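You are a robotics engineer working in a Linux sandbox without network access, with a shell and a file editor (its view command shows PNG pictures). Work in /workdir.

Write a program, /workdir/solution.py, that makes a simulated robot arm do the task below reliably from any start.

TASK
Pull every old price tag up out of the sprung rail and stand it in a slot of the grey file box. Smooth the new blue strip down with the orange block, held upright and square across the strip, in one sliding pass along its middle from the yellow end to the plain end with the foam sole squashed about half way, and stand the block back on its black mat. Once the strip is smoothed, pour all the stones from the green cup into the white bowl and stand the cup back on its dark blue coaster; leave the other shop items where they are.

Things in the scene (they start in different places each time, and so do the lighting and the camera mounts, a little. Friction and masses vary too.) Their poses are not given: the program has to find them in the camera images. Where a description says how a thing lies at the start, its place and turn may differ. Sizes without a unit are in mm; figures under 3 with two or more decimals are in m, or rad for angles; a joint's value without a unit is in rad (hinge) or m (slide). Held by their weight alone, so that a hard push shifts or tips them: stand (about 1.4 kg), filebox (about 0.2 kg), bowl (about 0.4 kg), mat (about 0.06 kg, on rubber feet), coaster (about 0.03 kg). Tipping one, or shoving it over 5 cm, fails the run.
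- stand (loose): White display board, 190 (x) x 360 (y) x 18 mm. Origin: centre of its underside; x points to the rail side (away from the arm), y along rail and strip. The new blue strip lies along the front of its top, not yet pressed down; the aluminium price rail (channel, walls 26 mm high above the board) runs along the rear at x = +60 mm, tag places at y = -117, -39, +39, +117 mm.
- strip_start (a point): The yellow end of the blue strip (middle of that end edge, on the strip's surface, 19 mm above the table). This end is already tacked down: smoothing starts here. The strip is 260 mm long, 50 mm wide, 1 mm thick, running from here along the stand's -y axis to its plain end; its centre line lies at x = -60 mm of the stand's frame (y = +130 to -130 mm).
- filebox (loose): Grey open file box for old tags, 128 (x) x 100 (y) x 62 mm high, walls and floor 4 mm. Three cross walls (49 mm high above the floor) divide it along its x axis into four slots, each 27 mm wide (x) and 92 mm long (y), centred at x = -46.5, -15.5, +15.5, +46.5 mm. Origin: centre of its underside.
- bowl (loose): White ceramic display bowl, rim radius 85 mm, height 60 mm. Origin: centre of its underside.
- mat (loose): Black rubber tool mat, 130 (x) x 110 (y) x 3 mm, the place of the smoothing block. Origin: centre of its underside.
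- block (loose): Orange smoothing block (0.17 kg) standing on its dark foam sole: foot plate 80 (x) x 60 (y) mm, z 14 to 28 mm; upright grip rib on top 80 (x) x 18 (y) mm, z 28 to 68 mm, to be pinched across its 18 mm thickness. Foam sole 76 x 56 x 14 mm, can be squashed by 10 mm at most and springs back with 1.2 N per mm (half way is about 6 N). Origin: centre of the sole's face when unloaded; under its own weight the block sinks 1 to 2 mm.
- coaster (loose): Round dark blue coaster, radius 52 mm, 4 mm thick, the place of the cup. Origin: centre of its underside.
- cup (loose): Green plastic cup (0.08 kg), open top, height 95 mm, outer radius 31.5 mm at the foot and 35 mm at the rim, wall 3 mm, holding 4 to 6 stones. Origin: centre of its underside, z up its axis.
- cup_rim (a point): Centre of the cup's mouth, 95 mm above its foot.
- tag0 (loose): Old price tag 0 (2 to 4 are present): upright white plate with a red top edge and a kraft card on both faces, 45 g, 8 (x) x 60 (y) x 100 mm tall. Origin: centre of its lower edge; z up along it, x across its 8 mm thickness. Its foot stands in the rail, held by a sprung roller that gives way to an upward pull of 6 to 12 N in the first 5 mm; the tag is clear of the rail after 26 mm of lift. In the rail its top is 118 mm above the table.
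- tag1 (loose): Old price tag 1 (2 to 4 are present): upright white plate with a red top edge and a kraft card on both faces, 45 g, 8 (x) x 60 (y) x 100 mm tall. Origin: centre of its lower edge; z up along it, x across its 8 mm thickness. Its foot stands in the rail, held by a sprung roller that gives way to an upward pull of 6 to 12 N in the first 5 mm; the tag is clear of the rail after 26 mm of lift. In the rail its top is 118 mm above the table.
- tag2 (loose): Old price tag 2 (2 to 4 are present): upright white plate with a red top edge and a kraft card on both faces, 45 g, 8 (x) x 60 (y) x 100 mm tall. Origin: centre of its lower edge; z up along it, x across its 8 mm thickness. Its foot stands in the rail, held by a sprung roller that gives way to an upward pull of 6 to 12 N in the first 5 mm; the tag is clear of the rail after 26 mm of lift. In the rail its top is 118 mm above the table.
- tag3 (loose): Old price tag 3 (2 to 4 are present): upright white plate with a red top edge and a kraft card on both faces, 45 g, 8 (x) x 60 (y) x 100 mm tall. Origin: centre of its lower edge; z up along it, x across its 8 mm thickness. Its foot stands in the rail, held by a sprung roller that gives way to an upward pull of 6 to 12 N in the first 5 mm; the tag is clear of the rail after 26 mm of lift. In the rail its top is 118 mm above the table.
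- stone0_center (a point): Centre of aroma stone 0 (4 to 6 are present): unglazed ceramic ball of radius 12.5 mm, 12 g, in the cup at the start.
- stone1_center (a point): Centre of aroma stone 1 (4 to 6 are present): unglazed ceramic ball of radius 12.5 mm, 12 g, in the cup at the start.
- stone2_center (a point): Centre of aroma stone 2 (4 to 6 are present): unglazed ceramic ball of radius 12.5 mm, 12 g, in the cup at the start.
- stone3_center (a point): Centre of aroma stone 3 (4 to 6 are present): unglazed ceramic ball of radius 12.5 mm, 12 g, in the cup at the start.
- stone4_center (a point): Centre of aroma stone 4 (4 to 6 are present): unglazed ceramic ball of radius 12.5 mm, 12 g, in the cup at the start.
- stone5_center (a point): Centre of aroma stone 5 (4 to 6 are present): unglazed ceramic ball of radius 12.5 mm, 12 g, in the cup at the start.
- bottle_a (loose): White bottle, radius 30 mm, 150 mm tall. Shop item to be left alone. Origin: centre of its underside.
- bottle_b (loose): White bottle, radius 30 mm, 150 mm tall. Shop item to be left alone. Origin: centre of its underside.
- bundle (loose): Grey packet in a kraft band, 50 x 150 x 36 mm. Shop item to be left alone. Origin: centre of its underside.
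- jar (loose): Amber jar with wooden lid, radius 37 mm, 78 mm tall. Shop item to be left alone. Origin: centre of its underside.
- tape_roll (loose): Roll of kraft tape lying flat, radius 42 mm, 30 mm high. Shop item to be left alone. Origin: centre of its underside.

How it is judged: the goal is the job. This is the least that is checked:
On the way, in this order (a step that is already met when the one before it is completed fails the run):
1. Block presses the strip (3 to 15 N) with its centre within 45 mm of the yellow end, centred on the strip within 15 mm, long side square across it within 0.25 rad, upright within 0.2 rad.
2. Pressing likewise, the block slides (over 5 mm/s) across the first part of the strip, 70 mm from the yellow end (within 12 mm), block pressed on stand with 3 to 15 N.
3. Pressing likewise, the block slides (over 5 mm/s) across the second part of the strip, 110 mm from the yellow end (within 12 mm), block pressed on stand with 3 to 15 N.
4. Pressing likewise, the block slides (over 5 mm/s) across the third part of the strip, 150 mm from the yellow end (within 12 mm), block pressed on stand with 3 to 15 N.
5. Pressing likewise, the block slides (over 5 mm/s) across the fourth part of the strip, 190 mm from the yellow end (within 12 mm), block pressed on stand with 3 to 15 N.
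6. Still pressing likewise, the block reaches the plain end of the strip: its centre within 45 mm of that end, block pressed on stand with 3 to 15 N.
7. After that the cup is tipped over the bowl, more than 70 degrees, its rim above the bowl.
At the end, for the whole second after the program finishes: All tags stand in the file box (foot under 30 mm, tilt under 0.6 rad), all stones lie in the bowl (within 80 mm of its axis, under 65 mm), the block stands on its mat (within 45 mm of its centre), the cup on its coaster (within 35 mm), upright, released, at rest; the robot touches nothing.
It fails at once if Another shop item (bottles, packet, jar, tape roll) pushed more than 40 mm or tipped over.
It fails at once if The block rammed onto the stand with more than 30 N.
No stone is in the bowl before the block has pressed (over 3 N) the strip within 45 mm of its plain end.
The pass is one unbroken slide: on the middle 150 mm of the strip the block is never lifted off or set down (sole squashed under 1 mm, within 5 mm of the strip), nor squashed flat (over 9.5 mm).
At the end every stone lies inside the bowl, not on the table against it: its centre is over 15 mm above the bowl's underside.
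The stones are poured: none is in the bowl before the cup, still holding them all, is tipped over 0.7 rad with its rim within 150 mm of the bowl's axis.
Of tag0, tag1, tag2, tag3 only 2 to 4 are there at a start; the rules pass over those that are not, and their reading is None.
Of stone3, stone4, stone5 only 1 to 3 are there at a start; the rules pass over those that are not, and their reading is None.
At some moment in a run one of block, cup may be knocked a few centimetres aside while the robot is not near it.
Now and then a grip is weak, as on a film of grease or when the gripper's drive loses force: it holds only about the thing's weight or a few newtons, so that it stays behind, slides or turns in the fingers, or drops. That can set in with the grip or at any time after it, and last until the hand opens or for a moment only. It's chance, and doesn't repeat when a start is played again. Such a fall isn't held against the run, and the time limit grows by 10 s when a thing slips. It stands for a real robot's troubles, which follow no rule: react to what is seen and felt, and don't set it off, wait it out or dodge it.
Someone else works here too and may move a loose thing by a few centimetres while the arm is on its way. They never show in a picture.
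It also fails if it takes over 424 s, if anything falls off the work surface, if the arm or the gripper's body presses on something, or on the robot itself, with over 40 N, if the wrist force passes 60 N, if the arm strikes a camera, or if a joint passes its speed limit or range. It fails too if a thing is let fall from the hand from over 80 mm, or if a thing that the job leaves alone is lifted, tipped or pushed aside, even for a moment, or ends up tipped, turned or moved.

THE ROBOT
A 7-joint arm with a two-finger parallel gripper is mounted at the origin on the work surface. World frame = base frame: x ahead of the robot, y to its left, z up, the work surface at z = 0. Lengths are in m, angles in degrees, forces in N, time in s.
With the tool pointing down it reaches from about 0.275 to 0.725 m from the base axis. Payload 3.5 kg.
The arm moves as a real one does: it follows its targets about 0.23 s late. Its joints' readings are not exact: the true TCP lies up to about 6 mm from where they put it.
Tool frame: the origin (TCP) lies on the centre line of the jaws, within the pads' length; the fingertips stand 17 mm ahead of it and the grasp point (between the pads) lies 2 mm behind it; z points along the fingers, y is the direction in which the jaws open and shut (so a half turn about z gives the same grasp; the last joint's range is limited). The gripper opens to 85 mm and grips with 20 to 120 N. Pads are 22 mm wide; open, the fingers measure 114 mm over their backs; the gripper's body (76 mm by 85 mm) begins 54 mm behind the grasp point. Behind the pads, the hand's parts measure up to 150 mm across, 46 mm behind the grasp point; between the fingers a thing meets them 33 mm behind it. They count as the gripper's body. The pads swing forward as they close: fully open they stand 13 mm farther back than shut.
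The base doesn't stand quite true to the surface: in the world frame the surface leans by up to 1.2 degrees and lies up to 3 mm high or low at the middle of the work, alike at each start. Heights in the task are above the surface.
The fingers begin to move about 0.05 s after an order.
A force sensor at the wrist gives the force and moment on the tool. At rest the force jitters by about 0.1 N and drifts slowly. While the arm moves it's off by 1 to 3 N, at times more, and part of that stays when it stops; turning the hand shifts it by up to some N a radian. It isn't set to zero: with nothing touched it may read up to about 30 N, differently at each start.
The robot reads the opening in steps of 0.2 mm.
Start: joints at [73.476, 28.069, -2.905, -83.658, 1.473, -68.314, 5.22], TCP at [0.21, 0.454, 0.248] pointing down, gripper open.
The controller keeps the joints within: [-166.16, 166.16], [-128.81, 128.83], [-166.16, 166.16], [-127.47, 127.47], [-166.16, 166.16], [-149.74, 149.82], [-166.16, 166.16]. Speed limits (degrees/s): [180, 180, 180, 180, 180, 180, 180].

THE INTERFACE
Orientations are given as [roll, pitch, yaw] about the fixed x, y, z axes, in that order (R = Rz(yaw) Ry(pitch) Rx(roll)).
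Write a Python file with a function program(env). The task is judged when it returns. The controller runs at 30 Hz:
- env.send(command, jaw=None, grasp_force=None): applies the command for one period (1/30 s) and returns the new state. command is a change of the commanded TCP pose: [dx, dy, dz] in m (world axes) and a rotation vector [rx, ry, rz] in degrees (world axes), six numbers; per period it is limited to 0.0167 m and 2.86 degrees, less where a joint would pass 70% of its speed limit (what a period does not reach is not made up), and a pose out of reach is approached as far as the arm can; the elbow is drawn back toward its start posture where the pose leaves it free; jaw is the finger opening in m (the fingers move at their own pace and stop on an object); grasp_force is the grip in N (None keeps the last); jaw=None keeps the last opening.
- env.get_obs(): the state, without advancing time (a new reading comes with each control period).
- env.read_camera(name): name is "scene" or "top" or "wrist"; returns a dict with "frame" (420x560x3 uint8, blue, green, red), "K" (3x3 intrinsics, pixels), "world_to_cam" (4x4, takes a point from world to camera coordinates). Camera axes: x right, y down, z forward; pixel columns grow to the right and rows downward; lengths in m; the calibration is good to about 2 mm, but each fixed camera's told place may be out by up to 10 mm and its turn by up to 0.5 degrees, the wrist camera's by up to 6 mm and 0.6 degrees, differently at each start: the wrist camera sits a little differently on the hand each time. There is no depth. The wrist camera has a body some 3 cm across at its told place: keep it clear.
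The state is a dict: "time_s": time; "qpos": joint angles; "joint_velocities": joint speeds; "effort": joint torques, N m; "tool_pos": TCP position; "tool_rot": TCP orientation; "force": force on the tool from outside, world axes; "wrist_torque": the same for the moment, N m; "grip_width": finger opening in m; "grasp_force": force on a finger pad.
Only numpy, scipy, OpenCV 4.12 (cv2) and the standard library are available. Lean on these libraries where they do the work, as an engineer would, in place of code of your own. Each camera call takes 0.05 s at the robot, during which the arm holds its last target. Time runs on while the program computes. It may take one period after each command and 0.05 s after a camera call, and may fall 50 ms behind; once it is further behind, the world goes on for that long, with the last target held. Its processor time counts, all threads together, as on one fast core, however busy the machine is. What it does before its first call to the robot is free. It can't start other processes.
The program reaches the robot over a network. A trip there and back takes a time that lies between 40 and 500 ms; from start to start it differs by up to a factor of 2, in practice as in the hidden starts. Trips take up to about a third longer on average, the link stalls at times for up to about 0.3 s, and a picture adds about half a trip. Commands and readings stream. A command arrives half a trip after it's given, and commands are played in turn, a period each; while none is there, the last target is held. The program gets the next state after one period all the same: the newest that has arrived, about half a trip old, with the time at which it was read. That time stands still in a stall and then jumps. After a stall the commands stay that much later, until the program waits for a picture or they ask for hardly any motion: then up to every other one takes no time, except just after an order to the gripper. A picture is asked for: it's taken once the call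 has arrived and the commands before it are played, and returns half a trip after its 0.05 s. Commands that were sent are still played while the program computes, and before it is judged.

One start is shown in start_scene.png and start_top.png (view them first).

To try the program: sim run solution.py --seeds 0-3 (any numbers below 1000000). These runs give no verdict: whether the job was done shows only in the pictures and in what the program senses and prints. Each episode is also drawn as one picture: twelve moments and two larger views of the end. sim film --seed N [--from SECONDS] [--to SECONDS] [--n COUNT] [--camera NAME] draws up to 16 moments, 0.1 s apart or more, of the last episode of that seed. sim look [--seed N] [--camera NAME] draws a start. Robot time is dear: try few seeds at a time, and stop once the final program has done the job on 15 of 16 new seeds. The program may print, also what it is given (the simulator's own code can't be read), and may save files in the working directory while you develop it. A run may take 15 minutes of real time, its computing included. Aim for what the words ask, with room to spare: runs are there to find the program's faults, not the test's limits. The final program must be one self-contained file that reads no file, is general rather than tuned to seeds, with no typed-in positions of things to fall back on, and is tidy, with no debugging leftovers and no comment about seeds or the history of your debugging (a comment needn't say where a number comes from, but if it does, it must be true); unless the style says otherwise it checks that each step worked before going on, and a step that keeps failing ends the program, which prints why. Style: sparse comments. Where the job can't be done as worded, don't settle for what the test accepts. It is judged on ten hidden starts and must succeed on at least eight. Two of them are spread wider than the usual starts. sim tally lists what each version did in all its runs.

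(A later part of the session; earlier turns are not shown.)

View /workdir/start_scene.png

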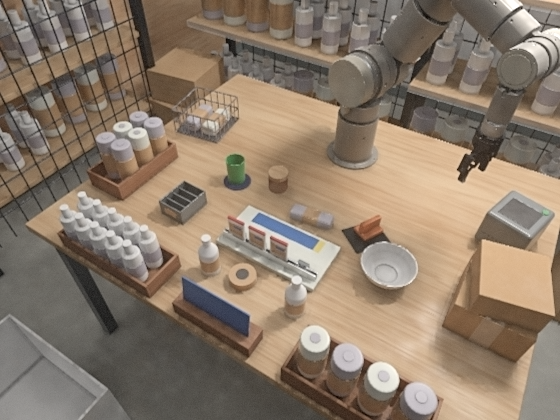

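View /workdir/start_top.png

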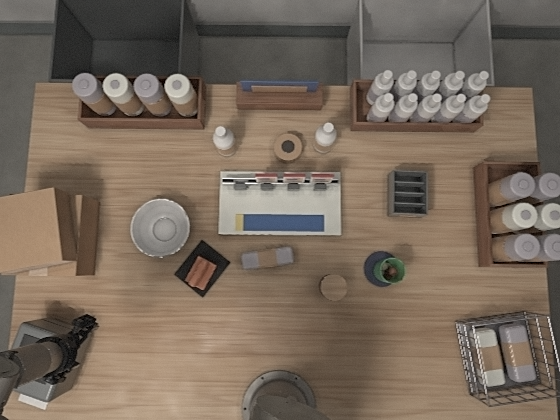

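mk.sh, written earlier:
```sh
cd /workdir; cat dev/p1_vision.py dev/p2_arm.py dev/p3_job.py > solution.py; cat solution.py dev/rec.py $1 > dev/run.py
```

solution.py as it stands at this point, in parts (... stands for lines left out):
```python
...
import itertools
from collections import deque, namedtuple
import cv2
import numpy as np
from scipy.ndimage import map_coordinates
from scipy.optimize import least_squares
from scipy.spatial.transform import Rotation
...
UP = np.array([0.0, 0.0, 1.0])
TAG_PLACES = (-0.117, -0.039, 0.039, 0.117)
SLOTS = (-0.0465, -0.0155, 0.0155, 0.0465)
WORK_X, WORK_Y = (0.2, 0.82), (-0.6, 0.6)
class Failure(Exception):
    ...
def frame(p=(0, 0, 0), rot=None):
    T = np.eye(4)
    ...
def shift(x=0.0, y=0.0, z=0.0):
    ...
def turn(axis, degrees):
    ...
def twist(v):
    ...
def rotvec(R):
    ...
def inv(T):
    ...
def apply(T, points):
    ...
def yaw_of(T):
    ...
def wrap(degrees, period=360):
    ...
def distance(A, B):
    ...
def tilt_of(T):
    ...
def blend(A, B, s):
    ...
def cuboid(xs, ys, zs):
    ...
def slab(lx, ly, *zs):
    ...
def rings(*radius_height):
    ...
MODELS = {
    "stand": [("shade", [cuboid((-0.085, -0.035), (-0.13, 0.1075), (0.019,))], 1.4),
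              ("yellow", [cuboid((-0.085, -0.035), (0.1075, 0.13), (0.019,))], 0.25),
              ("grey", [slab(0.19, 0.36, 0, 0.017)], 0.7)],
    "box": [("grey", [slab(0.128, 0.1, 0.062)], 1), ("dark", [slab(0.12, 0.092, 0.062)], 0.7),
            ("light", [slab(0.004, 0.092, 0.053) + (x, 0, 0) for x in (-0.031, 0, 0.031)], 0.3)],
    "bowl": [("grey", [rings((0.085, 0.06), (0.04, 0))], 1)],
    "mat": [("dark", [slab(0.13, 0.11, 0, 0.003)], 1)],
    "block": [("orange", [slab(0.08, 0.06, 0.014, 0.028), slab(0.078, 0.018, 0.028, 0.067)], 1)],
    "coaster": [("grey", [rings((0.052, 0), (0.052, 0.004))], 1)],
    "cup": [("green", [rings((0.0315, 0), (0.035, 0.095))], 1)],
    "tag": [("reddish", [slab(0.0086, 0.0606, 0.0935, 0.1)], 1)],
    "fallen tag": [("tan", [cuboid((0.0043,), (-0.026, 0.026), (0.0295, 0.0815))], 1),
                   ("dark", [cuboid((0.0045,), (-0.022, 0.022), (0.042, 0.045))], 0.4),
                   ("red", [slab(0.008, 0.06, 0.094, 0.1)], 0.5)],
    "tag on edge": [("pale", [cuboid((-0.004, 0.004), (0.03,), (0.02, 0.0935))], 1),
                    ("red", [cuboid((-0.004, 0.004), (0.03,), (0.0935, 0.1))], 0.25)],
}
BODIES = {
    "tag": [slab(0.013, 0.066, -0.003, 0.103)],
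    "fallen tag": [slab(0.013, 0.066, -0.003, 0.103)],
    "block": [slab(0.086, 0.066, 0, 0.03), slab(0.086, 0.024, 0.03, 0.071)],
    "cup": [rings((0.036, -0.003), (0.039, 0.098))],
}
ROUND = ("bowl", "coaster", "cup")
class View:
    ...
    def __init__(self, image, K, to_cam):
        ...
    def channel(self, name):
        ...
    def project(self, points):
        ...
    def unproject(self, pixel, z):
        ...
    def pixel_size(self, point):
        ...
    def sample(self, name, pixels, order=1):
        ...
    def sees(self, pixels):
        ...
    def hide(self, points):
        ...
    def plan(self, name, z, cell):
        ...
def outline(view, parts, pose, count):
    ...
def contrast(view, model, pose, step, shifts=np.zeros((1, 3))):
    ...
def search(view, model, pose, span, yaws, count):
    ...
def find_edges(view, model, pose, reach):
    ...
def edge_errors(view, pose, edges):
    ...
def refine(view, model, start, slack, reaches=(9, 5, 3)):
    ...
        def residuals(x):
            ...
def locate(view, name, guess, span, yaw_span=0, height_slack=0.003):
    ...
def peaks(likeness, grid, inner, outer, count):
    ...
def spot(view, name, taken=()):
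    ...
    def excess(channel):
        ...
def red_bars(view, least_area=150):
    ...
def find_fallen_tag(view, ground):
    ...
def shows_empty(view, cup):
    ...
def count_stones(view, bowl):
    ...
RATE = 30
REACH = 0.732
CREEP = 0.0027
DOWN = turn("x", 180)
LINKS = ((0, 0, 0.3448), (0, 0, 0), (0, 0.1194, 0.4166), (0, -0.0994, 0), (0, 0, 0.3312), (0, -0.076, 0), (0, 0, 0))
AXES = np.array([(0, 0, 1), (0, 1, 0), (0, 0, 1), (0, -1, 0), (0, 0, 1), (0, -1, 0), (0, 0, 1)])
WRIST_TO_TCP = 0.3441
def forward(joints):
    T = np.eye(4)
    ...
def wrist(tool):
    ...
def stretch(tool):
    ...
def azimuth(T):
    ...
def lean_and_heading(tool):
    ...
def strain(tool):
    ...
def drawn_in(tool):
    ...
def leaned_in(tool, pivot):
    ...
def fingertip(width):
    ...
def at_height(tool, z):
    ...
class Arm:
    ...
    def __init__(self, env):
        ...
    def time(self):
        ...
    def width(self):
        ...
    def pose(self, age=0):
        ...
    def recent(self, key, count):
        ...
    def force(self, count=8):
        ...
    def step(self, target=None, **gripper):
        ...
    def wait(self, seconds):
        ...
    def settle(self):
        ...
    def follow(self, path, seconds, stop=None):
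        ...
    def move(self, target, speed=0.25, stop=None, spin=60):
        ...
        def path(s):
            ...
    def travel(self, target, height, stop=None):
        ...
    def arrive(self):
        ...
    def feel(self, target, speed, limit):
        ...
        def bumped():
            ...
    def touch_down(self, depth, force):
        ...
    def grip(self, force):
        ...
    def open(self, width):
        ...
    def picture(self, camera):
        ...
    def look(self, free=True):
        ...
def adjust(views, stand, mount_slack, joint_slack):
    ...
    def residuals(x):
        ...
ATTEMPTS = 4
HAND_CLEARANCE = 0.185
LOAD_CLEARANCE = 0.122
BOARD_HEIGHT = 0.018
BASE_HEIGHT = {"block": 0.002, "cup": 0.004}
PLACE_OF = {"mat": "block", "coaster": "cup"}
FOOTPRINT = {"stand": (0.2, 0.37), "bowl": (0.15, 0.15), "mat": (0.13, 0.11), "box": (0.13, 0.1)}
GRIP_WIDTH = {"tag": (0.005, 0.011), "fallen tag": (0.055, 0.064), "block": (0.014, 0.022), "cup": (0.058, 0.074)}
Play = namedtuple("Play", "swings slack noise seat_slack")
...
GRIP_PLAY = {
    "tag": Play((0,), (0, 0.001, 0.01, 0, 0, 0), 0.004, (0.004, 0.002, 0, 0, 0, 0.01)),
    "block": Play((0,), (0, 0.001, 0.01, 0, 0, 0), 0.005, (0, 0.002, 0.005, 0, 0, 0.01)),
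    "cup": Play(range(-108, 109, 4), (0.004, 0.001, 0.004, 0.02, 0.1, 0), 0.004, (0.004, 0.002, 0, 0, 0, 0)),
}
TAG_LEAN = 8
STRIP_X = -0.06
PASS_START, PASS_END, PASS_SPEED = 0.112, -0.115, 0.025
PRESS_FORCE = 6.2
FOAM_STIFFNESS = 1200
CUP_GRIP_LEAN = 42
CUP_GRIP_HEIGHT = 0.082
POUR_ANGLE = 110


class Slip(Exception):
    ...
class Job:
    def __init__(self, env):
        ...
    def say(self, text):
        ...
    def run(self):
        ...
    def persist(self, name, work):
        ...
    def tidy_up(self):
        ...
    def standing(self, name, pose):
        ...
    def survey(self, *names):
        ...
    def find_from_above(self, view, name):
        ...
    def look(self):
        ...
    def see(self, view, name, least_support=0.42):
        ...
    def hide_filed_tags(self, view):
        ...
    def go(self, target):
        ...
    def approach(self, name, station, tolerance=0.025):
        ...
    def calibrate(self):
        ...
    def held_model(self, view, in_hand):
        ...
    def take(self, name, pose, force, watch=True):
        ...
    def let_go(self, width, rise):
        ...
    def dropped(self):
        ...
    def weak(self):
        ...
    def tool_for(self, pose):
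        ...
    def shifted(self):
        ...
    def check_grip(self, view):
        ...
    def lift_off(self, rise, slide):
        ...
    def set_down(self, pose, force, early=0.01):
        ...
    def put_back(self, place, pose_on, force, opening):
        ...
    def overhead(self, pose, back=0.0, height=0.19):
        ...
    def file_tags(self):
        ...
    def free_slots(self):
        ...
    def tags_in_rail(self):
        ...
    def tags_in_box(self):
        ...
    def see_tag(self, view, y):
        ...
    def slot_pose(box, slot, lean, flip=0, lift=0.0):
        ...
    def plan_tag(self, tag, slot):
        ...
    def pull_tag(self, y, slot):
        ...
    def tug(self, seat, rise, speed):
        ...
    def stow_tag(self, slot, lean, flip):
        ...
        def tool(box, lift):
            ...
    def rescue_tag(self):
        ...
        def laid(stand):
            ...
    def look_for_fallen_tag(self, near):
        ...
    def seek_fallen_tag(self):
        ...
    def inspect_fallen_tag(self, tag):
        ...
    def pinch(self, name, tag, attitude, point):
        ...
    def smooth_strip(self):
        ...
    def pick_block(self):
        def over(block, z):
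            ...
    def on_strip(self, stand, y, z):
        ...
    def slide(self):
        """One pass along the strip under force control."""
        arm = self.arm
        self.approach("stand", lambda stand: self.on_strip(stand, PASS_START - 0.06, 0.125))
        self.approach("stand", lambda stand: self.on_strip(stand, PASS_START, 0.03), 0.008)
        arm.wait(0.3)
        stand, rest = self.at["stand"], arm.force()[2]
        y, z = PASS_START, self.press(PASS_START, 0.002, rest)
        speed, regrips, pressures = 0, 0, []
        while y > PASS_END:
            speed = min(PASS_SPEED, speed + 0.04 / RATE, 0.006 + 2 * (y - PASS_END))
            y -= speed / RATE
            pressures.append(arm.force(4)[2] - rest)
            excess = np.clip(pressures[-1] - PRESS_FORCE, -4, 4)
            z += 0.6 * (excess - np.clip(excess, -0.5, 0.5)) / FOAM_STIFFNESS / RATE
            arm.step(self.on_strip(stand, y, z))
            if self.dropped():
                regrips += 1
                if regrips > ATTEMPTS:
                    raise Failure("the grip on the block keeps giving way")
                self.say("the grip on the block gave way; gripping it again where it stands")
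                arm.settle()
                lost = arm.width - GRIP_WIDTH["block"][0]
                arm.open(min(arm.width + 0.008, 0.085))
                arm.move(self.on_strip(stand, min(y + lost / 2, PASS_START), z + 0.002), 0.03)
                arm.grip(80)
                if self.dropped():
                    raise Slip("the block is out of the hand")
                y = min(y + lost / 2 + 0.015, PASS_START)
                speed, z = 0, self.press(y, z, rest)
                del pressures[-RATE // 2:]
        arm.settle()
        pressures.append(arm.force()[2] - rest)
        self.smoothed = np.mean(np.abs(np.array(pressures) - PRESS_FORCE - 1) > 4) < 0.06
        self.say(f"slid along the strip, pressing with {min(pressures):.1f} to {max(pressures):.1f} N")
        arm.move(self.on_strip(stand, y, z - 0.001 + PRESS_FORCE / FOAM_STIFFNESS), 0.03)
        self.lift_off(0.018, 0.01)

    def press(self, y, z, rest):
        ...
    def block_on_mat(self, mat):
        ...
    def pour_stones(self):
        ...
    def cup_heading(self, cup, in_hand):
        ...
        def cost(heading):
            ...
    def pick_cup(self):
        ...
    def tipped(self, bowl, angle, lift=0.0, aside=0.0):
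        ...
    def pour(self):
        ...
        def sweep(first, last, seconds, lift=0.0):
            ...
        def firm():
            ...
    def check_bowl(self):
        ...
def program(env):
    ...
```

```bash
cd /workdir; python3 - <<'E'
s=open('dev/p3_job.py').read()
old='''            excess = np.clip(pressures[-1] - PRESS_FORCE, -4, 4)
            z += 0.6 * (excess - np.clip(excess, -0.5, 0.5)) / FOAM_STIFFNESS / RATE'''
assert old in s
s=s.replace(old,'''            excess = np.clip(pressures[-1] - PRESS_FORCE, -4, 4)
            z += (0.9 * min(0, excess + 0.3) + 0.5 * max(0, excess - 0.9)) / FOAM_STIFFNESS / RATE''').replace("PRESS_FORCE = 6.2","PRESS_FORCE = 6.4")
open('dev/p3_job.py','w').write(s)
E
sh dev/mk.sh; wc solution.py; cat dev/p2_arm.py
```

```bash
cd /workdir; sed -n 1,300p dev/p3_job.py
```

```bash
cd /workdir; sed -n '301,$p' dev/p3_job.py
```

```text
 1332  7068 60803 solution.py


# ---------------------------------------------------------------- arm

RATE = 30
REACH = 0.732
CREEP = 0.0027
DOWN = turn("x", 180)
LINKS = ((0, 0, 0.3448), (0, 0, 0), (0, 0.1194, 0.4166), (0, -0.0994, 0), (0, 0, 0.3312), (0, -0.076, 0), (0, 0, 0))
AXES = np.array([(0, 0, 1), (0, 1, 0), (0, 0, 1), (0, -1, 0), (0, 0, 1), (0, -1, 0), (0, 0, 1)])
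WRIST_TO_TCP = 0.3441


def forward(joints):
    T = np.eye(4)
    for link, axis, angle in zip(LINKS, AXES, np.radians(joints)):
        T = T @ twist(np.r_[link, axis * angle])
    return T @ twist((0, 0, WRIST_TO_TCP, 0, 0, np.pi))


def wrist(tool):
    """The wrist's position relative to the shoulder."""
    return tool[:3, 3] - WRIST_TO_TCP * tool[:3, 2] - LINKS[0]


def stretch(tool):
    return np.linalg.norm(wrist(tool))


def azimuth(T):
    return np.degrees(np.arctan2(T[1, 3], T[0, 3]))


def lean_and_heading(tool):
    """Split a tool orientation into a lean from the vertical and a heading the last joint can reach."""
    axis = np.cross(-UP, tool[:3, 2])
    lean = axis / (np.linalg.norm(axis) + 1e-12) * np.arccos(np.clip(-tool[2, 2], -1, 1))
    heading = yaw_of(twist(np.r_[0, 0, 0, -lean]) @ tool)
    return lean, azimuth(tool) + wrap(heading - azimuth(tool))


def strain(tool):
    """How awkward a tool pose is for the arm; zero if it is comfortable."""
    twisted = abs(lean_and_heading(tool)[1] - azimuth(tool))
    return 1000 * max(0, stretch(tool) - 0.715, 0.38 - stretch(tool)) + 2 * max(0, twisted - 125)


def drawn_in(tool):
    """The pose moved toward the base until it is within reach."""
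    x, y, z = wrist(tool)
    excess = max(0, 1 - np.sqrt(REACH ** 2 - z ** 2) / np.hypot(x, y))
    return shift(-excess * x, -excess * y) @ tool


def leaned_in(tool, pivot):
    """The pose swung about a point below it until it is within easy reach."""
    tangent = np.cross(pivot, UP) / np.linalg.norm(pivot[:2])
    swing = frame(pivot) @ twist(np.r_[0, 0, 0, 0.02 * tangent]) @ frame(-pivot)
    for _ in range(25):
        if stretch(tool) <= REACH - 0.015:
            break
        tool = swing @ tool
    return tool


def fingertip(width):
    """How far the fingertips stand ahead of the TCP at a given opening."""
    return 0.017 - 0.013 * (width / 0.085) ** 2


def at_height(tool, z):
    return shift(z=z - tool[2, 3]) @ tool


class Arm:
    """Streams smooth motions and takes pictures with the hand masked out."""

    def __init__(self, env):
        self.env = env
        self.states = deque([env.get_obs()], maxlen=RATE)
        self.goal = self.home = self.pose()
        self.moved_at = -np.inf
        self.lag = 0.7
        self.mount_error = np.eye(4)
        self.mount = inv(self.home) @ inv(env.read_camera("wrist")["world_to_cam"])

    @property
    def time(self):
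        return self.states[-1]["time_s"]

    @property
    def width(self):
        return self.states[-1]["grip_width"]

    def pose(self, age=0):
        state = self.states[-1 - age]
        return frame(state["tool_pos"], Rotation.from_euler("xyz", state["tool_rot"], degrees=True).as_matrix())

    def recent(self, key, count):
        return np.array([state[key] for state in list(self.states)[-count:]])

    def force(self, count=8):
        return self.recent("force", count).mean(axis=0)

    def step(self, target=None, **gripper):
        command = np.zeros(6)
        if target is not None:
            command = np.r_[target[:3, 3] - self.goal[:3, 3], np.degrees(rotvec(target @ inv(self.goal)))]
            self.goal = target
        self.states.append(self.env.send(command, **gripper))
        if target is not None or gripper:
            self.moved_at = self.time

    def wait(self, seconds):
        for _ in range(int(seconds * RATE)):
            self.step()

    def settle(self):
        """Wait until the readings show the outcome of all commands and the hand is still."""
        for _ in range(3 * RATE):
            if (self.time > self.moved_at + self.lag and np.ptp(self.recent("time_s", 4)) > 0.07
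                    and np.ptp(self.recent("tool_pos", 4), axis=0).max() < 0.0004
                    and np.ptp(self.recent("grip_width", 4)) < 0.0005):
                return
            self.step()

    def follow(self, path, seconds, stop=None):
        """Run along path(0..1) with soft ends; returns False if stop() cut it short."""
        count = max(int(seconds * RATE), 8)
        t = (np.arange(count) + 0.5) / count
        pace = np.sin(np.pi / 2 * np.minimum(np.minimum(t, 1 - t) * count / min(18, count / 2), 1)) ** 2
        for s in np.cumsum(pace) / pace.sum():
            self.step(path(s))
            if stop and stop():
                return False
        return True

    def move(self, target, speed=0.25, stop=None, spin=60):
        start = self.goal
        (lean0, heading0), (lean1, heading1) = lean_and_heading(start), lean_and_heading(target)

        def path(s):
            p = start[:3, 3] + s * (target[:3, 3] - start[:3, 3])
            nearest = min(0.34, np.linalg.norm(start[:2, 3]), np.linalg.norm(target[:2, 3]))
            p[:2] *= max(1, nearest / np.linalg.norm(p[:2]))
            return twist(np.r_[p, lean0 + s * (lean1 - lean0)]) @ turn("z", heading0 + s * (heading1 - heading0)) @ DOWN

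        angle = np.hypot(heading1 - heading0, 1.5 * np.degrees(np.linalg.norm(lean1 - lean0)))
        seconds = max(distance(start, target) / speed, angle / spin)
        return self.follow(path, seconds + min(0.6, 0.3 + seconds), stop)

    def travel(self, target, height, stop=None):
        """Move to the target; all but short hops cross the table no lower than the given height."""
        route = [target]
        if np.linalg.norm(target[:2, 3] - self.goal[:2, 3]) > 0.09:
            if self.goal[2, 3] < height - 0.008:
                route.insert(0, drawn_in(at_height(self.goal, height)))
            if target[2, 3] < height - 0.008:
                route.insert(-1, drawn_in(at_height(target, height)))
        return all(self.move(pose, stop=stop) for pose in route)

    def arrive(self):
        """Settle in free space and make up whatever the controller fell short by."""
        for _ in range(3):
            self.settle()
            target, self.goal = self.goal, self.pose()
            if distance(target, self.goal) < 0.004 and np.linalg.norm(rotvec(target @ inv(self.goal))) < 0.03:
                return
            self.move(target, 0.1, spin=30)
        raise Failure(f"the arm cannot reach {np.round(target[:3, 3], 3)}")

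    def feel(self, target, speed, limit):
        """Move without turning; stop and give way if the force changes by more than the limit."""
        rest = self.force()

        def bumped():
            return np.linalg.norm(self.force(3) - rest) > limit

        if self.move(target, speed, bumped):
            self.settle()
            if not bumped():
                return True
        self.move(self.pose(3))
        self.settle()
        return False

    def touch_down(self, depth, force):
        """Creep down, at most by the depth, until something pushes back with the given force."""
        rest = self.force()
        for _ in range(int(depth / CREEP * RATE)):
            self.step(shift(z=-CREEP / RATE) @ self.goal)
            if self.force(3)[2] - rest[2] > force:
                self.step(at_height(self.goal, self.pose(2)[2, 3]))
                break
        self.settle()

    def grip(self, force):
        self.step(jaw=0.0, grasp_force=force)
        self.settle()

    def open(self, width):
        self.step(jaw=width)
        self.settle()

    def picture(self, camera):
        asked = self.time
        shot = self.env.read_camera(camera)
        self.states.append(self.env.get_obs())
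        self.lag += 0.3 * (np.clip(self.time - asked + 0.15, 0.5, 1.2) - self.lag)
        return View(shot["frame"], shot["K"], shot["world_to_cam"])

    def look(self, free=True):
        """A wrist picture taken at rest."""
        self.arrive() if free else self.settle()
        view = self.picture("wrist")
        view.tool, view.joints = inv(self.mount @ view.to_cam), self.states[-1]["qpos"]
        view.to_cam = inv(self.mount_error) @ view.to_cam
        half = self.width / 2
        for side in (-1, 1):
            pad = cuboid((-0.014, 0.014), (side * (half - 0.002), side * (half + 0.014)), (fingertip(self.width) + 0.002,))
            linkage = cuboid((-0.02, 0.02), (side * (half - 0.006), side * 0.08), (-0.045,))
            view.hide(apply(view.tool, np.vstack([pad, linkage])))
        return view


def adjust(views, stand, mount_slack, joint_slack):
    """Fit the stand, the camera's seat and the joint offsets to several wrist views at once.

    Returns the stand's pose, the correction to the seat and the typical edge error of the worst view.
    """
    slack = np.r_[[0.02] * 3, [0.03] * 3, mount_slack, [joint_slack] * 7] + 1e-9

    def residuals(x):
        d = x * slack
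        errors = []
        for view, edges in views:
            sag = forward(view.joints + d[12:]) @ inv(forward(view.joints))
            seen = inv(view.to_cam) @ inv(twist(d[6:12])) @ view.to_cam @ inv(sag) @ stand @ twist(d[:6])
            errors.append(edge_errors(view, seen, edges))
        return np.r_[np.concatenate(errors), x]

    fit = least_squares(residuals, np.zeros(19), loss="soft_l1", f_scale=0.7, ftol=1e-4)
    d = fit.x * slack
    per_view = np.split(np.abs(fit.fun), np.cumsum([len(edges[0]) for _, edges in views]))[:-1]
    return stand @ twist(d[:6]), twist(d[6:12]), max(np.percentile(errors, 60) for errors in per_view)
```

```text


# ---------------------------------------------------------------- the job

ATTEMPTS = 4
HAND_CLEARANCE = 0.185
LOAD_CLEARANCE = 0.122
BOARD_HEIGHT = 0.018
BASE_HEIGHT = {"block": 0.002, "cup": 0.004}
PLACE_OF = {"mat": "block", "coaster": "cup"}
FOOTPRINT = {"stand": (0.2, 0.37), "bowl": (0.15, 0.15), "mat": (0.13, 0.11), "box": (0.13, 0.1)}
GRIP_WIDTH = {"tag": (0.005, 0.011), "fallen tag": (0.055, 0.064), "block": (0.014, 0.022), "cup": (0.058, 0.074)}
Play = namedtuple("Play", "swings slack noise seat_slack")
# How a thing can move between the pads, and the smallest slide that a picture shows reliably.
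GRIP_PLAY = {
    "tag": Play((0,), (0, 0.001, 0.01, 0, 0, 0), 0.004, (0.004, 0.002, 0, 0, 0, 0.01)),
    "block": Play((0,), (0, 0.001, 0.01, 0, 0, 0), 0.005, (0, 0.002, 0.005, 0, 0, 0.01)),
    "cup": Play(range(-108, 109, 4), (0.004, 0.001, 0.004, 0.02, 0.1, 0), 0.004, (0.004, 0.002, 0, 0, 0, 0)),
}
TAG_LEAN = 8
STRIP_X = -0.06
PASS_START, PASS_END, PASS_SPEED = 0.112, -0.115, 0.025
PRESS_FORCE = 6.4
FOAM_STIFFNESS = 1200
CUP_GRIP_LEAN = 42
CUP_GRIP_HEIGHT = 0.082
POUR_ANGLE = 110


class Slip(Exception):
    """A grip missed, or the thing in the hand was lost or has shifted too far."""


class Job:
    def __init__(self, env):
        self.arm = Arm(env)
        self.table = self.overhead_error = np.eye(4)
        self.at = {}
        self.held = self.in_hand = self.in_picture = self.gripped = self.last_held = None
        self.in_rail, self.filed = [], {}
        self.smoothed = self.poured = False

    def say(self, text):
        print(f"{self.arm.time:6.1f} s  {text}")

    def run(self):
        self.survey("stand", "cup", "block", "mat", "coaster", "bowl", "box")
        self.calibrate()
        self.file_tags()
        self.persist("block", self.smooth_strip)
        self.persist("cup", self.pour_stones)
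        self.tidy_up()
        self.check_bowl()

    def persist(self, name, work):
        for _ in range(ATTEMPTS + 1):
            try:
                return work()
            except Slip as slip:
                self.say(slip)
                if self.held:
                    self.at[name] = self.last_held
                self.let_go(0.085 if name == "cup" else 0.05, 0.08)
                self.at[name] = self.standing(name, self.at[name])
        raise Failure(f"the {name} keeps slipping")

    def tidy_up(self):
        """Put the block and the cup back if they have been knocked off their places since."""
        self.survey("cup", "block")
        for name, place, work in (("block", "mat", self.smooth_strip), ("cup", "coaster", self.pour_stones)):
            if distance(self.at[name], self.at[place]) > 0.018:
                self.approach(name, self.overhead)
                if distance(self.at[name], self.at[place]) > 0.02:
                    self.persist(name, work)

    # ---- seeing

    def standing(self, name, pose):
        """The pose set level on the surface below it."""
        height = BASE_HEIGHT.get(name, 0)
        if height and "stand" in self.at and (np.abs(inv(self.at["stand"]) @ pose)[:2, 3] < (0.095, 0.18)).all():
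            height = BOARD_HEIGHT
        local = inv(self.table) @ pose
        return self.table @ shift(local[0, 3], local[1, 3], height) @ turn("z", yaw_of(local))

    def survey(self, *names):
        """Find things with the overhead camera, the arm out of its way."""
        if distance(self.arm.goal, self.arm.home) > 0.01:
            self.go(self.arm.home)
            self.arm.arrive()
        view = self.arm.picture("top")
        for name in names:
            for _ in range(ATTEMPTS):
                pose = self.find_from_above(view, name)
                if pose is not None:
                    self.at[name] = self.standing(name, self.overhead_error @ pose)
                    break
                view = self.arm.picture("top")
            else:
                raise Failure(f"the overhead camera does not show the {name}")

    def find_from_above(self, view, name):
        if name in PLACE_OF:
            near = inv(self.overhead_error) @ self.at.get(name, self.at[PLACE_OF[name]])
            pose, support = locate(view, name, shift(*near[:2, 3]), 0.06, 90, 0)
            return pose if support > 0.2 else None
        taken = [(inv(self.overhead_error) @ self.at[other], size) for other, size in FOOTPRINT.items()
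                 if other in self.at and other != name and name not in BASE_HEIGHT]
        pose, quality = spot(view, name, taken)
        return pose if quality > 0.2 else None

    def look(self):
        """A wrist picture with the held thing checked and masked out."""
        view = self.arm.look()
        if self.held:
            self.check_grip(view)
            for part in BODIES[self.held]:
                view.hide(apply(view.tool @ self.in_hand, part))
        return view

    def see(self, view, name, least_support=0.42):
        """Update a thing's pose from a wrist view; returns how far it moved, or None if it is not seen."""
        known = self.at[name]
        if name == "box":
            self.hide_filed_tags(view)
        pose, support = locate(view, name, self.standing(name, known), 0.06, 12 if name == "stand" else 30)
        if support < least_support:
            return None
        self.at[name] = pose
        return np.linalg.norm((pose - known)[:2, 3]) + 0.05 * np.linalg.norm(rotvec(pose @ inv(known)))

    def hide_filed_tags(self, view):
        for slot, lean in self.filed.items():
            view.hide(apply(self.slot_pose(self.at["box"], slot, 1.4 * lean), slab(0.016, 0.066, 0.04, 0.102)))

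    def go(self, target):
        """Travel with the hand, and whatever it holds, above everything on the way."""
        height = 0
        for tool in (self.arm.goal, target):
            surface = self.standing("hand", tool)[2, 3]
            height = max(height, surface + HAND_CLEARANCE)
            if self.held:
                lowest = apply(tool @ self.in_hand, np.vstack(BODIES[self.held]))[:, 2].min()
                height = max(height, surface + LOAD_CLEARANCE + tool[2, 3] - lowest)
        self.arm.travel(target, height, self.dropped)

    def approach(self, name, station, tolerance=0.025):
        """Go to station(pose of the thing) and look, until the thing is where it was expected."""
        for _ in range(ATTEMPTS + 1):
            self.go(station(self.at[name]))
            view = self.look()
            moved = self.see(view, name)
            if moved is None:
                self.say(f"lost sight of the {name}")
                self.survey(name)
            elif moved < tolerance:
                return view
        raise Failure(f"cannot get a steady view of the {name}")

    def calibrate(self):
        """Learn the wrist camera's seat and the table's lean from views of the stand."""
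        pitch = -20 if np.linalg.norm(self.at["stand"][:2, 3]) > 0.55 else 20
        stations = [(0, 0.24, 90, 0, 0), (0, 0.24, -90, 0, 0), (0, 0.2, 0, -20, 0), (0, 0.2, 0, 0, pitch),
                    (0, 0.24, 0, 0, 0), (0.085, 0.14, 0, 0, 0), (-0.085, 0.14, 0, 0, 0)]
        model, from_above = MODELS["stand"], self.at["stand"]
        for _ in range(ATTEMPTS):
            views = []
            for y, z, heading, roll, pitch in stations:
                station = shift(STRIP_X, y, z) @ turn("xy", (roll, pitch)) @ turn("z", heading) @ DOWN
                if views:
                    self.arm.move(drawn_in(self.at["stand"] @ station), spin=75)
                view = self.approach("stand", lambda stand: drawn_in(stand @ station), 0.04)
                pose = refine(view, model, self.at["stand"], [0.01] * 3 + [0.03] * 3, (4, 3))[0]
                views.append((view, find_edges(view, model, pose, 3)))
            _, seat, error = adjust(views, self.at["stand"], [0.004] * 3 + [0.007] * 3, 0.25)
            if error < 0.9:
                self.arm.mount_error = seat
                for view, _ in views:
                    view.to_cam = inv(seat) @ view.to_cam
                self.table = adjust(views, self.at["stand"], [0] * 6, 0)[0]
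                self.overhead_error = frame(np.clip((self.table - from_above)[:3, 3], -0.022, 0.022))
                self.at = {name: self.standing(name, self.overhead_error @ pose) for name, pose in self.at.items()}
                self.at["stand"] = self.table
                self.say(f"wrist camera calibrated, worst view off by {error:.2f} px")
                return
        raise Failure("the wrist views of the stand do not agree")

    # ---- holding

    def held_model(self, view, in_hand):
        if self.held == "block":  # its end faces mirror the surroundings
            for end in (-1, 1):
                view.hide(apply(view.tool @ in_hand, cuboid((0.036 * end, 0.052 * end), (-0.04, 0.04), (0.02,))))
        return [(channel, [apply(in_hand, part) for part in parts], weight) for channel, parts, weight in MODELS[self.held]]

    def take(self, name, pose, force, watch=True):
        """Close the fingers on a thing at the given pose and note how it looks between them."""
        self.arm.grip(force)
        self.held, self.last_held, self.in_picture = name, pose, None
        self.in_hand = self.gripped = inv(self.arm.pose()) @ pose
        if self.dropped():
            raise Slip(f"the fingers missed the {name}")
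        if watch:
            view = self.arm.look(free=False)
            seen = refine(view, self.held_model(view, self.in_hand), view.tool, GRIP_PLAY[name].seat_slack)[0]
            self.in_picture = inv(view.tool) @ seen @ self.in_hand

    def let_go(self, width, rise):
        self.held = None
        self.arm.open(width)
        self.arm.move(drawn_in(at_height(self.arm.goal, min(self.arm.goal[2, 3] + rise, 0.24))), 0.1)

    def dropped(self):
        if not self.held:
            return False
        if GRIP_WIDTH[self.held][0] < self.arm.width < GRIP_WIDTH[self.held][1]:
            self.last_held = self.arm.pose() @ self.in_hand
            return False
        return True

    def weak(self):
        return self.arm.recent("grasp_force", 6).max() < 15

    def tool_for(self, pose):
        return pose @ inv(self.in_hand)

    def shifted(self):
        """How far the held thing has slid and turned since it was gripped."""
        change = self.in_hand @ inv(self.gripped)
        return np.linalg.norm(change[:3, 3]), np.degrees(np.linalg.norm(rotvec(change)))

    def check_grip(self, view):
        """Follow the held thing as it slides or turns between the pads."""
        if self.dropped():
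            raise Slip(f"the {self.held} fell out of the hand")
        if self.in_picture is None:
            return
        model = self.held_model(view, self.in_picture)
        swings, slack, noise, _ = GRIP_PLAY[self.held]
        slides = np.arange(-0.014, 0.0301, 0.002)
        shifts = np.outer(-slides, UP)
        scores = np.array([contrast(view, model, view.tool @ turn("y", a), 0.002, shifts) - 0.01 * abs(a) for a in swings])
        i, j = np.unravel_index((scores - 20 * np.abs(slides)).argmax(), scores.shape)
        starts = (view.tool, frame(shifts[j]) @ view.tool @ turn("y", swings[i]))
        pose, support, _ = max((refine(view, model, start, slack, (8, 4)) for start in starts), key=lambda fit: fit[2])
        change = inv(view.tool) @ pose
        if support > 0.25 and (np.linalg.norm(change[:3, 3]) > noise or np.linalg.norm(rotvec(change)) > 0.08):
            self.in_hand, self.in_picture = change @ self.in_hand, change @ self.in_picture
            self.say("the {} has shifted in the hand by {:.3f} m and {:.0f} degrees".format(self.held, *self.shifted()))

    def lift_off(self, rise, slide):
        """Raise the hand a little and make sure the thing came along."""
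        self.gripped = self.in_hand
        self.arm.move(shift(z=rise) @ self.arm.goal, 0.03)
        self.look()
        if self.shifted()[0] > slide or self.weak():
            self.arm.move(shift(z=min(0, self.shifted()[0] + 0.002 - rise)) @ self.arm.goal, 0.03)
            raise Slip(f"the grip on the {self.held} is weak")

    def set_down(self, pose, force, early=0.01):
        """Lower the held thing onto its place by touch; False if it meets something too early."""
        arm = self.arm
        if arm.feel(shift(z=0.0035) @ self.tool_for(pose), 0.035, 4) and not self.dropped():
            arm.touch_down(0.01, force)
        if self.dropped():
            raise Slip(f"the {self.held} fell out of the hand")
        return (arm.pose() @ self.in_hand)[2, 3] - pose[2, 3] < early

    def put_back(self, place, pose_on, force, opening):
        """Stand the held thing on its mat or coaster and see that it is there."""
        name = self.held
        for _ in range(ATTEMPTS):
            self.approach(place, lambda pose: self.tool_for(shift(z=0.05) @ pose_on(pose)), 0.012)
            if self.set_down(pose_on(self.at[place]), force):
                self.at[name] = self.last_held
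                self.let_go(opening, 0.07)
                view = self.approach(name, lambda pose: self.overhead(pose, 0.05 if name == "cup" else 0))
                if distance(self.at[name], self.at[place]) > 0.02:
                    raise Slip(f"the {name} did not end up on the {place}")
                return view
        raise Failure(f"the {name} cannot be lowered onto the {place}")

    def overhead(self, pose, back=0.0, height=0.19):
        """A station looking down on a pose, the hand turned no further than it has to be."""
        az = azimuth(pose)
        heading = az + np.clip(lean_and_heading(self.arm.goal)[1] - az, -90, 90)
        return leaned_in(frame(pose[:3, 3]) @ turn("z", heading) @ shift(-back, 0, height) @ DOWN, pose[:3, 3])

    # ---- tags

    def file_tags(self):
        self.in_rail = self.tags_in_rail()
        total = len(self.in_rail)
        if total < 2:
            raise Failure(f"only {total} tags are seen in the rail")
        for _ in range(total + 2 * ATTEMPTS):
            try:
                if len(self.in_rail) + len(self.filed) < total:
                    self.rescue_tag()
                elif self.in_rail:
```

```text
                    y = max(self.in_rail, key=lambda y: y * self.at["box"][1, 3])
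                    slot = min(self.free_slots())
                    self.stow_tag(slot, TAG_LEAN, self.pull_tag(y, slot))
                    self.in_rail.remove(y)
            except Slip as slip:
                self.say(slip)
                if self.held:
                    self.last_held = blend(self.last_held, self.arm.goal @ self.in_hand, 0.6)
                self.let_go(min(self.arm.width + 0.014, 0.085), 0.05)
                self.in_rail = self.tags_in_rail()
            if len(self.filed) == total:
                standing = self.tags_in_box()
                if standing < total:
                    raise Failure(f"only {standing} of {total} tags stand in the box")
                self.say(f"{total} tags filed")
                return
        raise Failure("the tags keep slipping")

    def free_slots(self):
        return [slot for slot in range(len(SLOTS)) if slot not in self.filed]

    def tags_in_rail(self):
        view = self.approach("stand", lambda stand: leaned_in(stand @ shift(0.02, 0, 0.26) @ DOWN, apply(stand, (0.06, 0, 0.1))))
        return [y for y in TAG_PLACES if self.see_tag(view, y) is not None]

    def tags_in_box(self):
        view = self.approach("box", lambda box: self.overhead(box, 0.02, 0.21))
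        view.clear[:] = 1
        box = self.at["box"]
        tops = [apply(inv(box), view.unproject(bar.mean(axis=0), box[2, 3] + 0.1)) for bar in red_bars(view)]
        return sum(abs(x) < 0.085 and abs(y) < 0.03 for x, y, _ in tops)

    def see_tag(self, view, y):
        pose, support, _ = refine(view, MODELS["tag"], self.at["stand"] @ shift(0.06, y, BOARD_HEIGHT),
                                  (0.003, 0.006, 0.001, 0, 0, 0.01))
        return pose if support > 0.4 else None

    @staticmethod
    def slot_pose(box, slot, lean, flip=0, lift=0.0):
        """A tag in a slot (0 is nearest the arm), its top leaning toward the arm."""
        outward = 0 if box[:2, 0] @ box[:2, 3] > 0 else 180
        return box @ turn("z", outward) @ shift(SLOTS[slot], 0, 0.004 + lift) @ turn("y", -lean) @ turn("z", flip)

    def plan_tag(self, tag, slot):
        """The grip and the way round in the slot that strain the arm least."""
        options = []
        for heading, lean, flip in itertools.product((90, -90), (0, 8, -8, 16, -16, 24, -24), (0, 180)):
            grip = shift(z=0.089) @ turn("x", lean) @ turn("z", heading) @ DOWN
            pulled = shift(z=0.04) @ tag @ grip
            over_box = self.slot_pose(self.at["box"], slot, TAG_LEAN, flip, 0.115) @ grip
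            options.append((2 * strain(pulled) + strain(over_box) + 0.4 * abs(lean) + flip / 90, grip, flip))
        return min(options, key=lambda option: option[0])[1:]

    def pull_tag(self, y, slot):
        """Pull a tag out of the rail; returns which way round it is to go into the slot."""
        arm, place = self.arm, shift(0.06, y, BOARD_HEIGHT)
        grip, flip = self.plan_tag(self.at["stand"] @ place, slot)
        arm.step(jaw=0.034)
        for _ in range(ATTEMPTS):
            view = self.approach("stand", lambda stand: drawn_in(shift(z=0.045) @ stand @ place @ grip), 0.008)
            tag = self.see_tag(view, y)
            if tag is None:
                raise Slip("the tag is not in its place")
            arm.move(shift(z=0.038) @ tag @ grip)
            if not arm.feel(tag @ grip, 0.04, 5):
                raise Slip("the fingers bumped into the tag")
            self.take("tag", tag, 45)
            if self.tug(tag, 0.013, 0.013) and self.tug(tag, 0.038, 0.05):
                arm.move(drawn_in(frame(self.at["stand"][:3, :3] @ (-0.035, 0, 0.07)) @ arm.goal), stop=self.dropped)
                return flip
            self.say("the tag stayed behind in the rail")
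            self.held = None
            arm.open(0.034)
        raise Slip("the tag does not come out of the rail")

    def tug(self, seat, rise, speed):
        """Pull the held tag up from its seat; if it slides through the fingers, lower it again."""
        self.arm.feel(shift(z=rise) @ self.tool_for(seat), speed, 30)
        self.check_grip(self.arm.look(free=False))
        if self.shifted()[0] < 0.008:
            return True
        self.arm.feel(shift(z=0.002) @ self.tool_for(seat), 0.015, 15)
        return False

    def stow_tag(self, slot, lean, flip):
        """Stand the held tag in a slot, leaning away from the slots still to be filled."""
        arm = self.arm

        def tool(box, lift):
            return self.tool_for(self.slot_pose(box, slot, lean, flip, lift))

        for _ in range(ATTEMPTS):
            self.approach("box", lambda box: drawn_in(tool(box, 0.12)), 0.02)
            above = drawn_in(tool(self.at["box"], 0.108))
            if np.linalg.norm((above - arm.goal)[:2, 3]) > 0.004:
                arm.move(above)
            arm.move(tool(self.at["box"], 0.07), 0.08)
            moved = self.see(self.look(), "box")
            if moved is not None and moved < 0.008:
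                arm.move(tool(self.at["box"], 0.066))
                if self.set_down(self.slot_pose(self.at["box"], slot, lean, flip), 1.0, 0.025):
                    self.let_go(arm.width + 0.01, 0.05)
                    self.filed[slot] = lean
                    return
            arm.move(drawn_in(at_height(arm.goal, tool(self.at["box"], 0.12)[2, 3])), 0.1)
        raise Failure("the tag does not go into its slot")

    def rescue_tag(self):
        """Lay a fallen tag straight on the board, take it by its top end and file it from the far side."""
        arm = self.arm
        arm.step(jaw=0.085)
        tag = self.seek_fallen_tag()
        if tag is None:
            if self.tags_in_box() <= len(self.filed):
                raise Failure("a tag has fallen and cannot be found")
            self.filed[min(self.free_slots())] = TAG_LEAN
            return
        self.say("picking up a fallen tag")
        tag = self.inspect_fallen_tag(tag)
        on_edge = tag[2, 1] > 0.9
        level = turn("y", 90 - np.degrees(np.arcsin(tag[2, 2])))
        if on_edge:
            level = turn("z", 90) @ turn("y", 90)
        attitude = min((level @ turn("z", heading) @ DOWN for heading in (0, 180)),
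                       key=lambda attitude: strain(shift(z=0.1) @ tag @ shift(z=0.055) @ attitude))
        self.pinch("tag" if on_edge else "fallen tag", tag, attitude, (0, 0.01, 0.055) if on_edge else (-0.0025, 0, 0.055))

        def laid(stand):
            """Flat between the board's front edge and the rail, or on edge there and about to topple flat."""
            poses = []
            for heading in (90, -90):
                pose = turn("z", heading) @ turn("y", -90) @ shift(z=-0.08)
                if on_edge:
                    pose = shift(0.03) @ turn("y", 65) @ shift(-0.03) @ pose
                poses.append(stand @ shift(-0.035, 0, BOARD_HEIGHT + 0.005) @ pose)
            return max(poses, key=lambda pose: -self.tool_for(pose)[2, 2] - strain(self.tool_for(pose)) / 200)

        self.approach("stand", lambda stand: self.tool_for(shift(z=0.13) @ laid(stand)))
        tag = laid(self.at["stand"])
        arm.move(self.tool_for(shift(z=0.02) @ tag))
        arm.settle()
        self.set_down(tag, 1.0)
        self.let_go(0.03 if on_edge else 0.085, 0.07)
        arm.step(jaw=0.085)
        tag = self.seek_fallen_tag()
        if tag is None or tag[2, 0] < 0.95:
            raise Slip("the fallen tag does not lie flat on the board")
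        self.pinch("fallen tag", self.inspect_fallen_tag(tag), turn("y", 48) @ turn("z", 180) @ DOWN, (-0.0025, 0, 0.086))
        slot = max(self.free_slots())
        self.approach("box", lambda box: drawn_in(self.tool_for(
            self.slot_pose(box, slot, 0, 180, 0.125) @ shift(0.13) @ turn("y", -TAG_LEAN))))
        self.stow_tag(slot, -TAG_LEAN, 180)

    def look_for_fallen_tag(self, near):
        view = self.look()
        self.hide_filed_tags(view)
        for y in self.in_rail:
            view.hide(apply(self.at["stand"] @ shift(0.06, y, BOARD_HEIGHT), BODIES["tag"][0]))
        return find_fallen_tag(view, self.standing("tag", frame(near))[2, 3])

    def seek_fallen_tag(self):
        below = self.standing("tag", self.last_held @ shift(z=0.05))[:3, 3]
        for dx, dy in ((-0.03, 0), (0.07, 0), (-0.15, 0), (-0.03, 0.15), (-0.03, -0.15), (0.07, 0.12), (0.07, -0.12)):
            centre = below + (dx, dy, 0)
            self.go(leaned_in(frame(centre + 0.23 * UP) @ DOWN, centre))
            tag = self.look_for_fallen_tag(below)
            if tag is not None:
                return tag
        return None

    def inspect_fallen_tag(self, tag):
        """Measure a fallen tag from close by."""
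        middle = tag @ shift(z=0.055)
        self.go(self.overhead(middle, 0, 0.15))
        closer = self.look_for_fallen_tag(middle[:3, 3])
        if closer is None or distance(closer, tag) > 0.04:
            raise Slip("the fallen tag is not where it seemed to be")
        return closer

    def pinch(self, name, tag, attitude, point):
        """Grip a fallen tag so that the lowest part of the fingertips ends at a point in it, and lift it."""
        arm = self.arm
        width = 0.008 if name == "tag" else 0.06
        tool = tag @ attitude
        tips = apply(tool, cuboid((-0.011, 0.011), (0,), (fingertip(width),)))
        lowest = tips.mean(axis=0) if np.ptp(tips[:, 2]) < 0.008 else tips[tips[:, 2].argmin()]
        tool = frame(apply(tag, point) - lowest) @ tool
        arm.step(jaw=0.04 if name == "tag" else 0.074)
        self.go(drawn_in(at_height(tool, max(arm.goal[2, 3], tool[2, 3] + 0.1))))
        arm.move(shift(z=0.045) @ tool)
        arm.arrive()
        if not arm.feel(tool, 0.01, 3):
            if distance(arm.pose(), tool) > 0.004:
                raise Slip("the fingers bumped into something beside the fallen tag")
            arm.move(shift(z=0.003) @ arm.goal)
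        self.take(name, tag, 50, watch=False)
        arm.move(drawn_in(shift(z=0.12) @ arm.goal), 0.08, self.dropped)

    # ---- strip

    def smooth_strip(self):
        self.pick_block()
        for _ in range(2):
            if not self.smoothed:
                self.slide()
        self.put_back("mat", self.block_on_mat, 1.5, 0.05)
        if not self.smoothed:
            raise Failure("the block did not keep its pressure on the strip")

    def pick_block(self):
        def over(block, z):
            return min((block @ shift(z=z) @ turn("z", heading) @ DOWN for heading in (0, 180)),
                       key=lambda tool: strain(tool) + abs(lean_and_heading(tool)[1]) / 100)

        self.arm.step(jaw=0.05)
        self.approach("block", lambda block: over(block, 0.19))
        self.approach("block", lambda block: over(block, 0.115), 0.008)
        block = self.at["block"]
        self.arm.move(over(block, 0.09))
        if not self.arm.feel(over(block, 0.044), 0.04, 7):
            raise Slip("the fingers bumped into the block")
        self.take("block", block, 80)
        self.lift_off(0.016, 0.008)

    def on_strip(self, stand, y, z):
        """The tool pose that holds the block square across the strip, its sole z above it."""
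        return max((self.tool_for(stand @ shift(STRIP_X, y, 0.019 + z) @ turn("z", flip)) for flip in (0, 180)),
                   key=lambda tool: tool[0, 0])

    def slide(self):
        """One pass along the strip under force control."""
        arm = self.arm
        self.approach("stand", lambda stand: self.on_strip(stand, PASS_START - 0.06, 0.125))
        self.approach("stand", lambda stand: self.on_strip(stand, PASS_START, 0.03), 0.008)
        arm.wait(0.3)
        stand, rest = self.at["stand"], arm.force()[2]
        y, z = PASS_START, self.press(PASS_START, 0.002, rest)
        speed, regrips, pressures = 0, 0, []
        while y > PASS_END:
            speed = min(PASS_SPEED, speed + 0.04 / RATE, 0.006 + 2 * (y - PASS_END))
            y -= speed / RATE
            pressures.append(arm.force(4)[2] - rest)
            excess = np.clip(pressures[-1] - PRESS_FORCE, -4, 4)
            z += (0.9 * min(0, excess + 0.3) + 0.5 * max(0, excess - 0.9)) / FOAM_STIFFNESS / RATE
            arm.step(self.on_strip(stand, y, z))
            if self.dropped():
                regrips += 1
                if regrips > ATTEMPTS:
                    raise Failure("the grip on the block keeps giving way")
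                self.say("the grip on the block gave way; gripping it again where it stands")
                arm.settle()
                lost = arm.width - GRIP_WIDTH["block"][0]
                arm.open(min(arm.width + 0.008, 0.085))
                arm.move(self.on_strip(stand, min(y + lost / 2, PASS_START), z + 0.002), 0.03)
                arm.grip(80)
                if self.dropped():
                    raise Slip("the block is out of the hand")
                y = min(y + lost / 2 + 0.015, PASS_START)
                speed, z = 0, self.press(y, z, rest)
                del pressures[-RATE // 2:]
        arm.settle()
        pressures.append(arm.force()[2] - rest)
        self.smoothed = np.mean(np.abs(np.array(pressures) - PRESS_FORCE - 1) > 4) < 0.06
        self.say(f"slid along the strip, pressing with {min(pressures):.1f} to {max(pressures):.1f} N")
        arm.move(self.on_strip(stand, y, z - 0.001 + PRESS_FORCE / FOAM_STIFFNESS), 0.03)
        self.lift_off(0.018, 0.01)

    def press(self, y, z, rest):
        """Lower the block on the strip until the foam is half squashed; returns the height of the sole."""
        for _ in range(15):
            self.arm.move(self.on_strip(self.at["stand"], y, z), 0.03)
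            self.arm.settle()
            if self.dropped():
                raise Slip("the block fell out of the hand")
            excess = self.arm.force(5)[2] - rest - PRESS_FORCE
            if abs(excess) < 0.6:
                return z
            z += np.clip(0.9 * excess / FOAM_STIFFNESS, -0.004, 0.004)
        raise Failure("the block does not come to press on the strip")

    def block_on_mat(self, mat):
        return min((mat @ shift(z=0.003) @ turn("z", flip) for flip in (0, 180)),
                   key=lambda pose: strain(self.tool_for(pose)) + abs(lean_and_heading(self.tool_for(pose))[1]) / 100)

    # ---- stones

    def pour_stones(self):
        self.pick_cup()
        if not self.poured:
            self.pour()
        spin = turn("z", self.cup_heading(self.standing("coaster", self.at["coaster"]), self.in_hand))
        view = self.put_back("coaster", lambda coaster: coaster @ spin @ shift(z=0.004), 1.2, 0.085)
        self.poured = shows_empty(view, self.at["cup"])
        if not self.poured:
            raise Slip("there are still stones in the cup")

    def cup_heading(self, cup, in_hand):
        """The turn of an upright cup about its axis that suits the arm and leaves the fingers room."""
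        def cost(heading):
            tool = cup @ turn("z", heading) @ inv(in_hand)
            fingers = apply(tool, [(0, 0.055, 0), (0, -0.055, 0)])
            crowding = sum(max(0, radius + 0.02 - np.linalg.norm((fingers - self.at[name][:3, 3])[:, :2], axis=1).min())
                           for name, radius in (("bowl", 0.085), ("box", 0.08), ("block", 0.05)))
            outboard = abs(apply(tool, (0, 0, -0.2))[1])
            twisted = abs(lean_and_heading(tool)[1] - azimuth(tool))
            return strain(shift(z=0.13) @ tool) + strain(tool) + 500 * crowding + 30 * outboard + 0.3 * max(0, twisted - 95)

        return min(range(0, 360, 10), key=cost)

    def pick_cup(self):
        """Grip the cup slantwise under its rim, so that the hand stays clear of the mouth."""
        arm = self.arm
        grip = shift(z=CUP_GRIP_HEIGHT) @ turn("y", CUP_GRIP_LEAN) @ DOWN
        arm.step(jaw=0.085)
        spin = turn("z", self.cup_heading(self.at["cup"], inv(grip)))
        self.approach("cup", lambda cup: cup @ spin @ shift(z=0.185) @ DOWN)
        self.approach("cup", lambda cup: shift(z=0.055) @ cup @ spin @ grip, 0.008)
        cup = self.at["cup"] @ spin
        arm.move(shift(z=0.045) @ cup @ grip)
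        if not arm.feel(cup @ grip, 0.03, 4):
            raise Slip("the fingers bumped into the cup")
        self.take("cup", cup, 60)
        self.lift_off(0.011, 0.006)

    def tipped(self, bowl, angle, lift=0.0, aside=0.0):
        """The tool pose that holds the cup tipped by the angle, its lip low over the middle of the bowl."""
        side = np.sign(bowl[1, 3])
        heading = azimuth(bowl) + 62 * side
        sin, cos = np.sin(np.radians(angle)), np.cos(np.radians(angle))
        lip_x = min(0.005, 0.095 - 0.095 * sin - 0.067 * cos)
        lip_z = 0.072 + lift + max(0, 0.097 * cos)
        lip = frame(bowl[:3, 3]) @ turn("z", heading) @ shift(lip_x, aside * side, lip_z)
        return drawn_in(self.tool_for(lip @ turn("y", -angle) @ shift(0.035, 0, -0.095)))

    def pour(self):
        """Tip the cup over the bowl; gives up, the cup raised, if it turns in the fingers."""
        arm = self.arm

        def sweep(first, last, seconds, lift=0.0):
            arm.move(self.tipped(self.at["bowl"], first), 0.1, self.dropped)
            arm.follow(lambda s: self.tipped(self.at["bowl"], first + s * (last - first), s * lift), seconds, self.dropped)

        def firm():
            return self.shifted()[1] < 10 and self.shifted()[0] < 0.008 and not self.weak()

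        arm.move(drawn_in(at_height(arm.goal, self.at["cup"][2, 3] + 0.21)), 0.1, self.dropped)
        self.approach("bowl", lambda bowl: drawn_in(
            self.tipped(bowl, CUP_GRIP_LEAN, 0.055, 0.08) @ self.in_hand @ inv(self.gripped)))
        for first, last, seconds in ((50, 68, 1.5), (68, POUR_ANGLE, 6)):
            if not firm():
                break
            if first == 50:
                arm.move(self.tipped(self.at["bowl"], first, 0.035), 0.12, self.dropped)
            sweep(first, last, seconds)
            view = self.look()
            if last < POUR_ANGLE:
                self.see(view, "bowl", 0.3)
        if firm():
            arm.wait(0.5)
            sweep(POUR_ANGLE, CUP_GRIP_LEAN, 3.5, 0.055)
        else:
            arm.move(drawn_in(at_height(arm.goal, self.at["bowl"][2, 3] + 0.21)), 0.08, self.dropped)
        self.look()

    def check_bowl(self):
        view = self.approach("bowl", lambda bowl: self.overhead(bowl, 0.02))
        stones = count_stones(view, self.at["bowl"])
        if stones < 4:
            raise Failure(f"the cup is empty but only {stones} stones are seen in the bowl")
        self.say(f"the cup is empty and about {stones} stones are seen in the bowl")


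def program(env):
    job = Job(env)
    try:
        job.run()
        job.say("done")
    except Failure as failure:
        job.say(f"stopped: {failure}")
```

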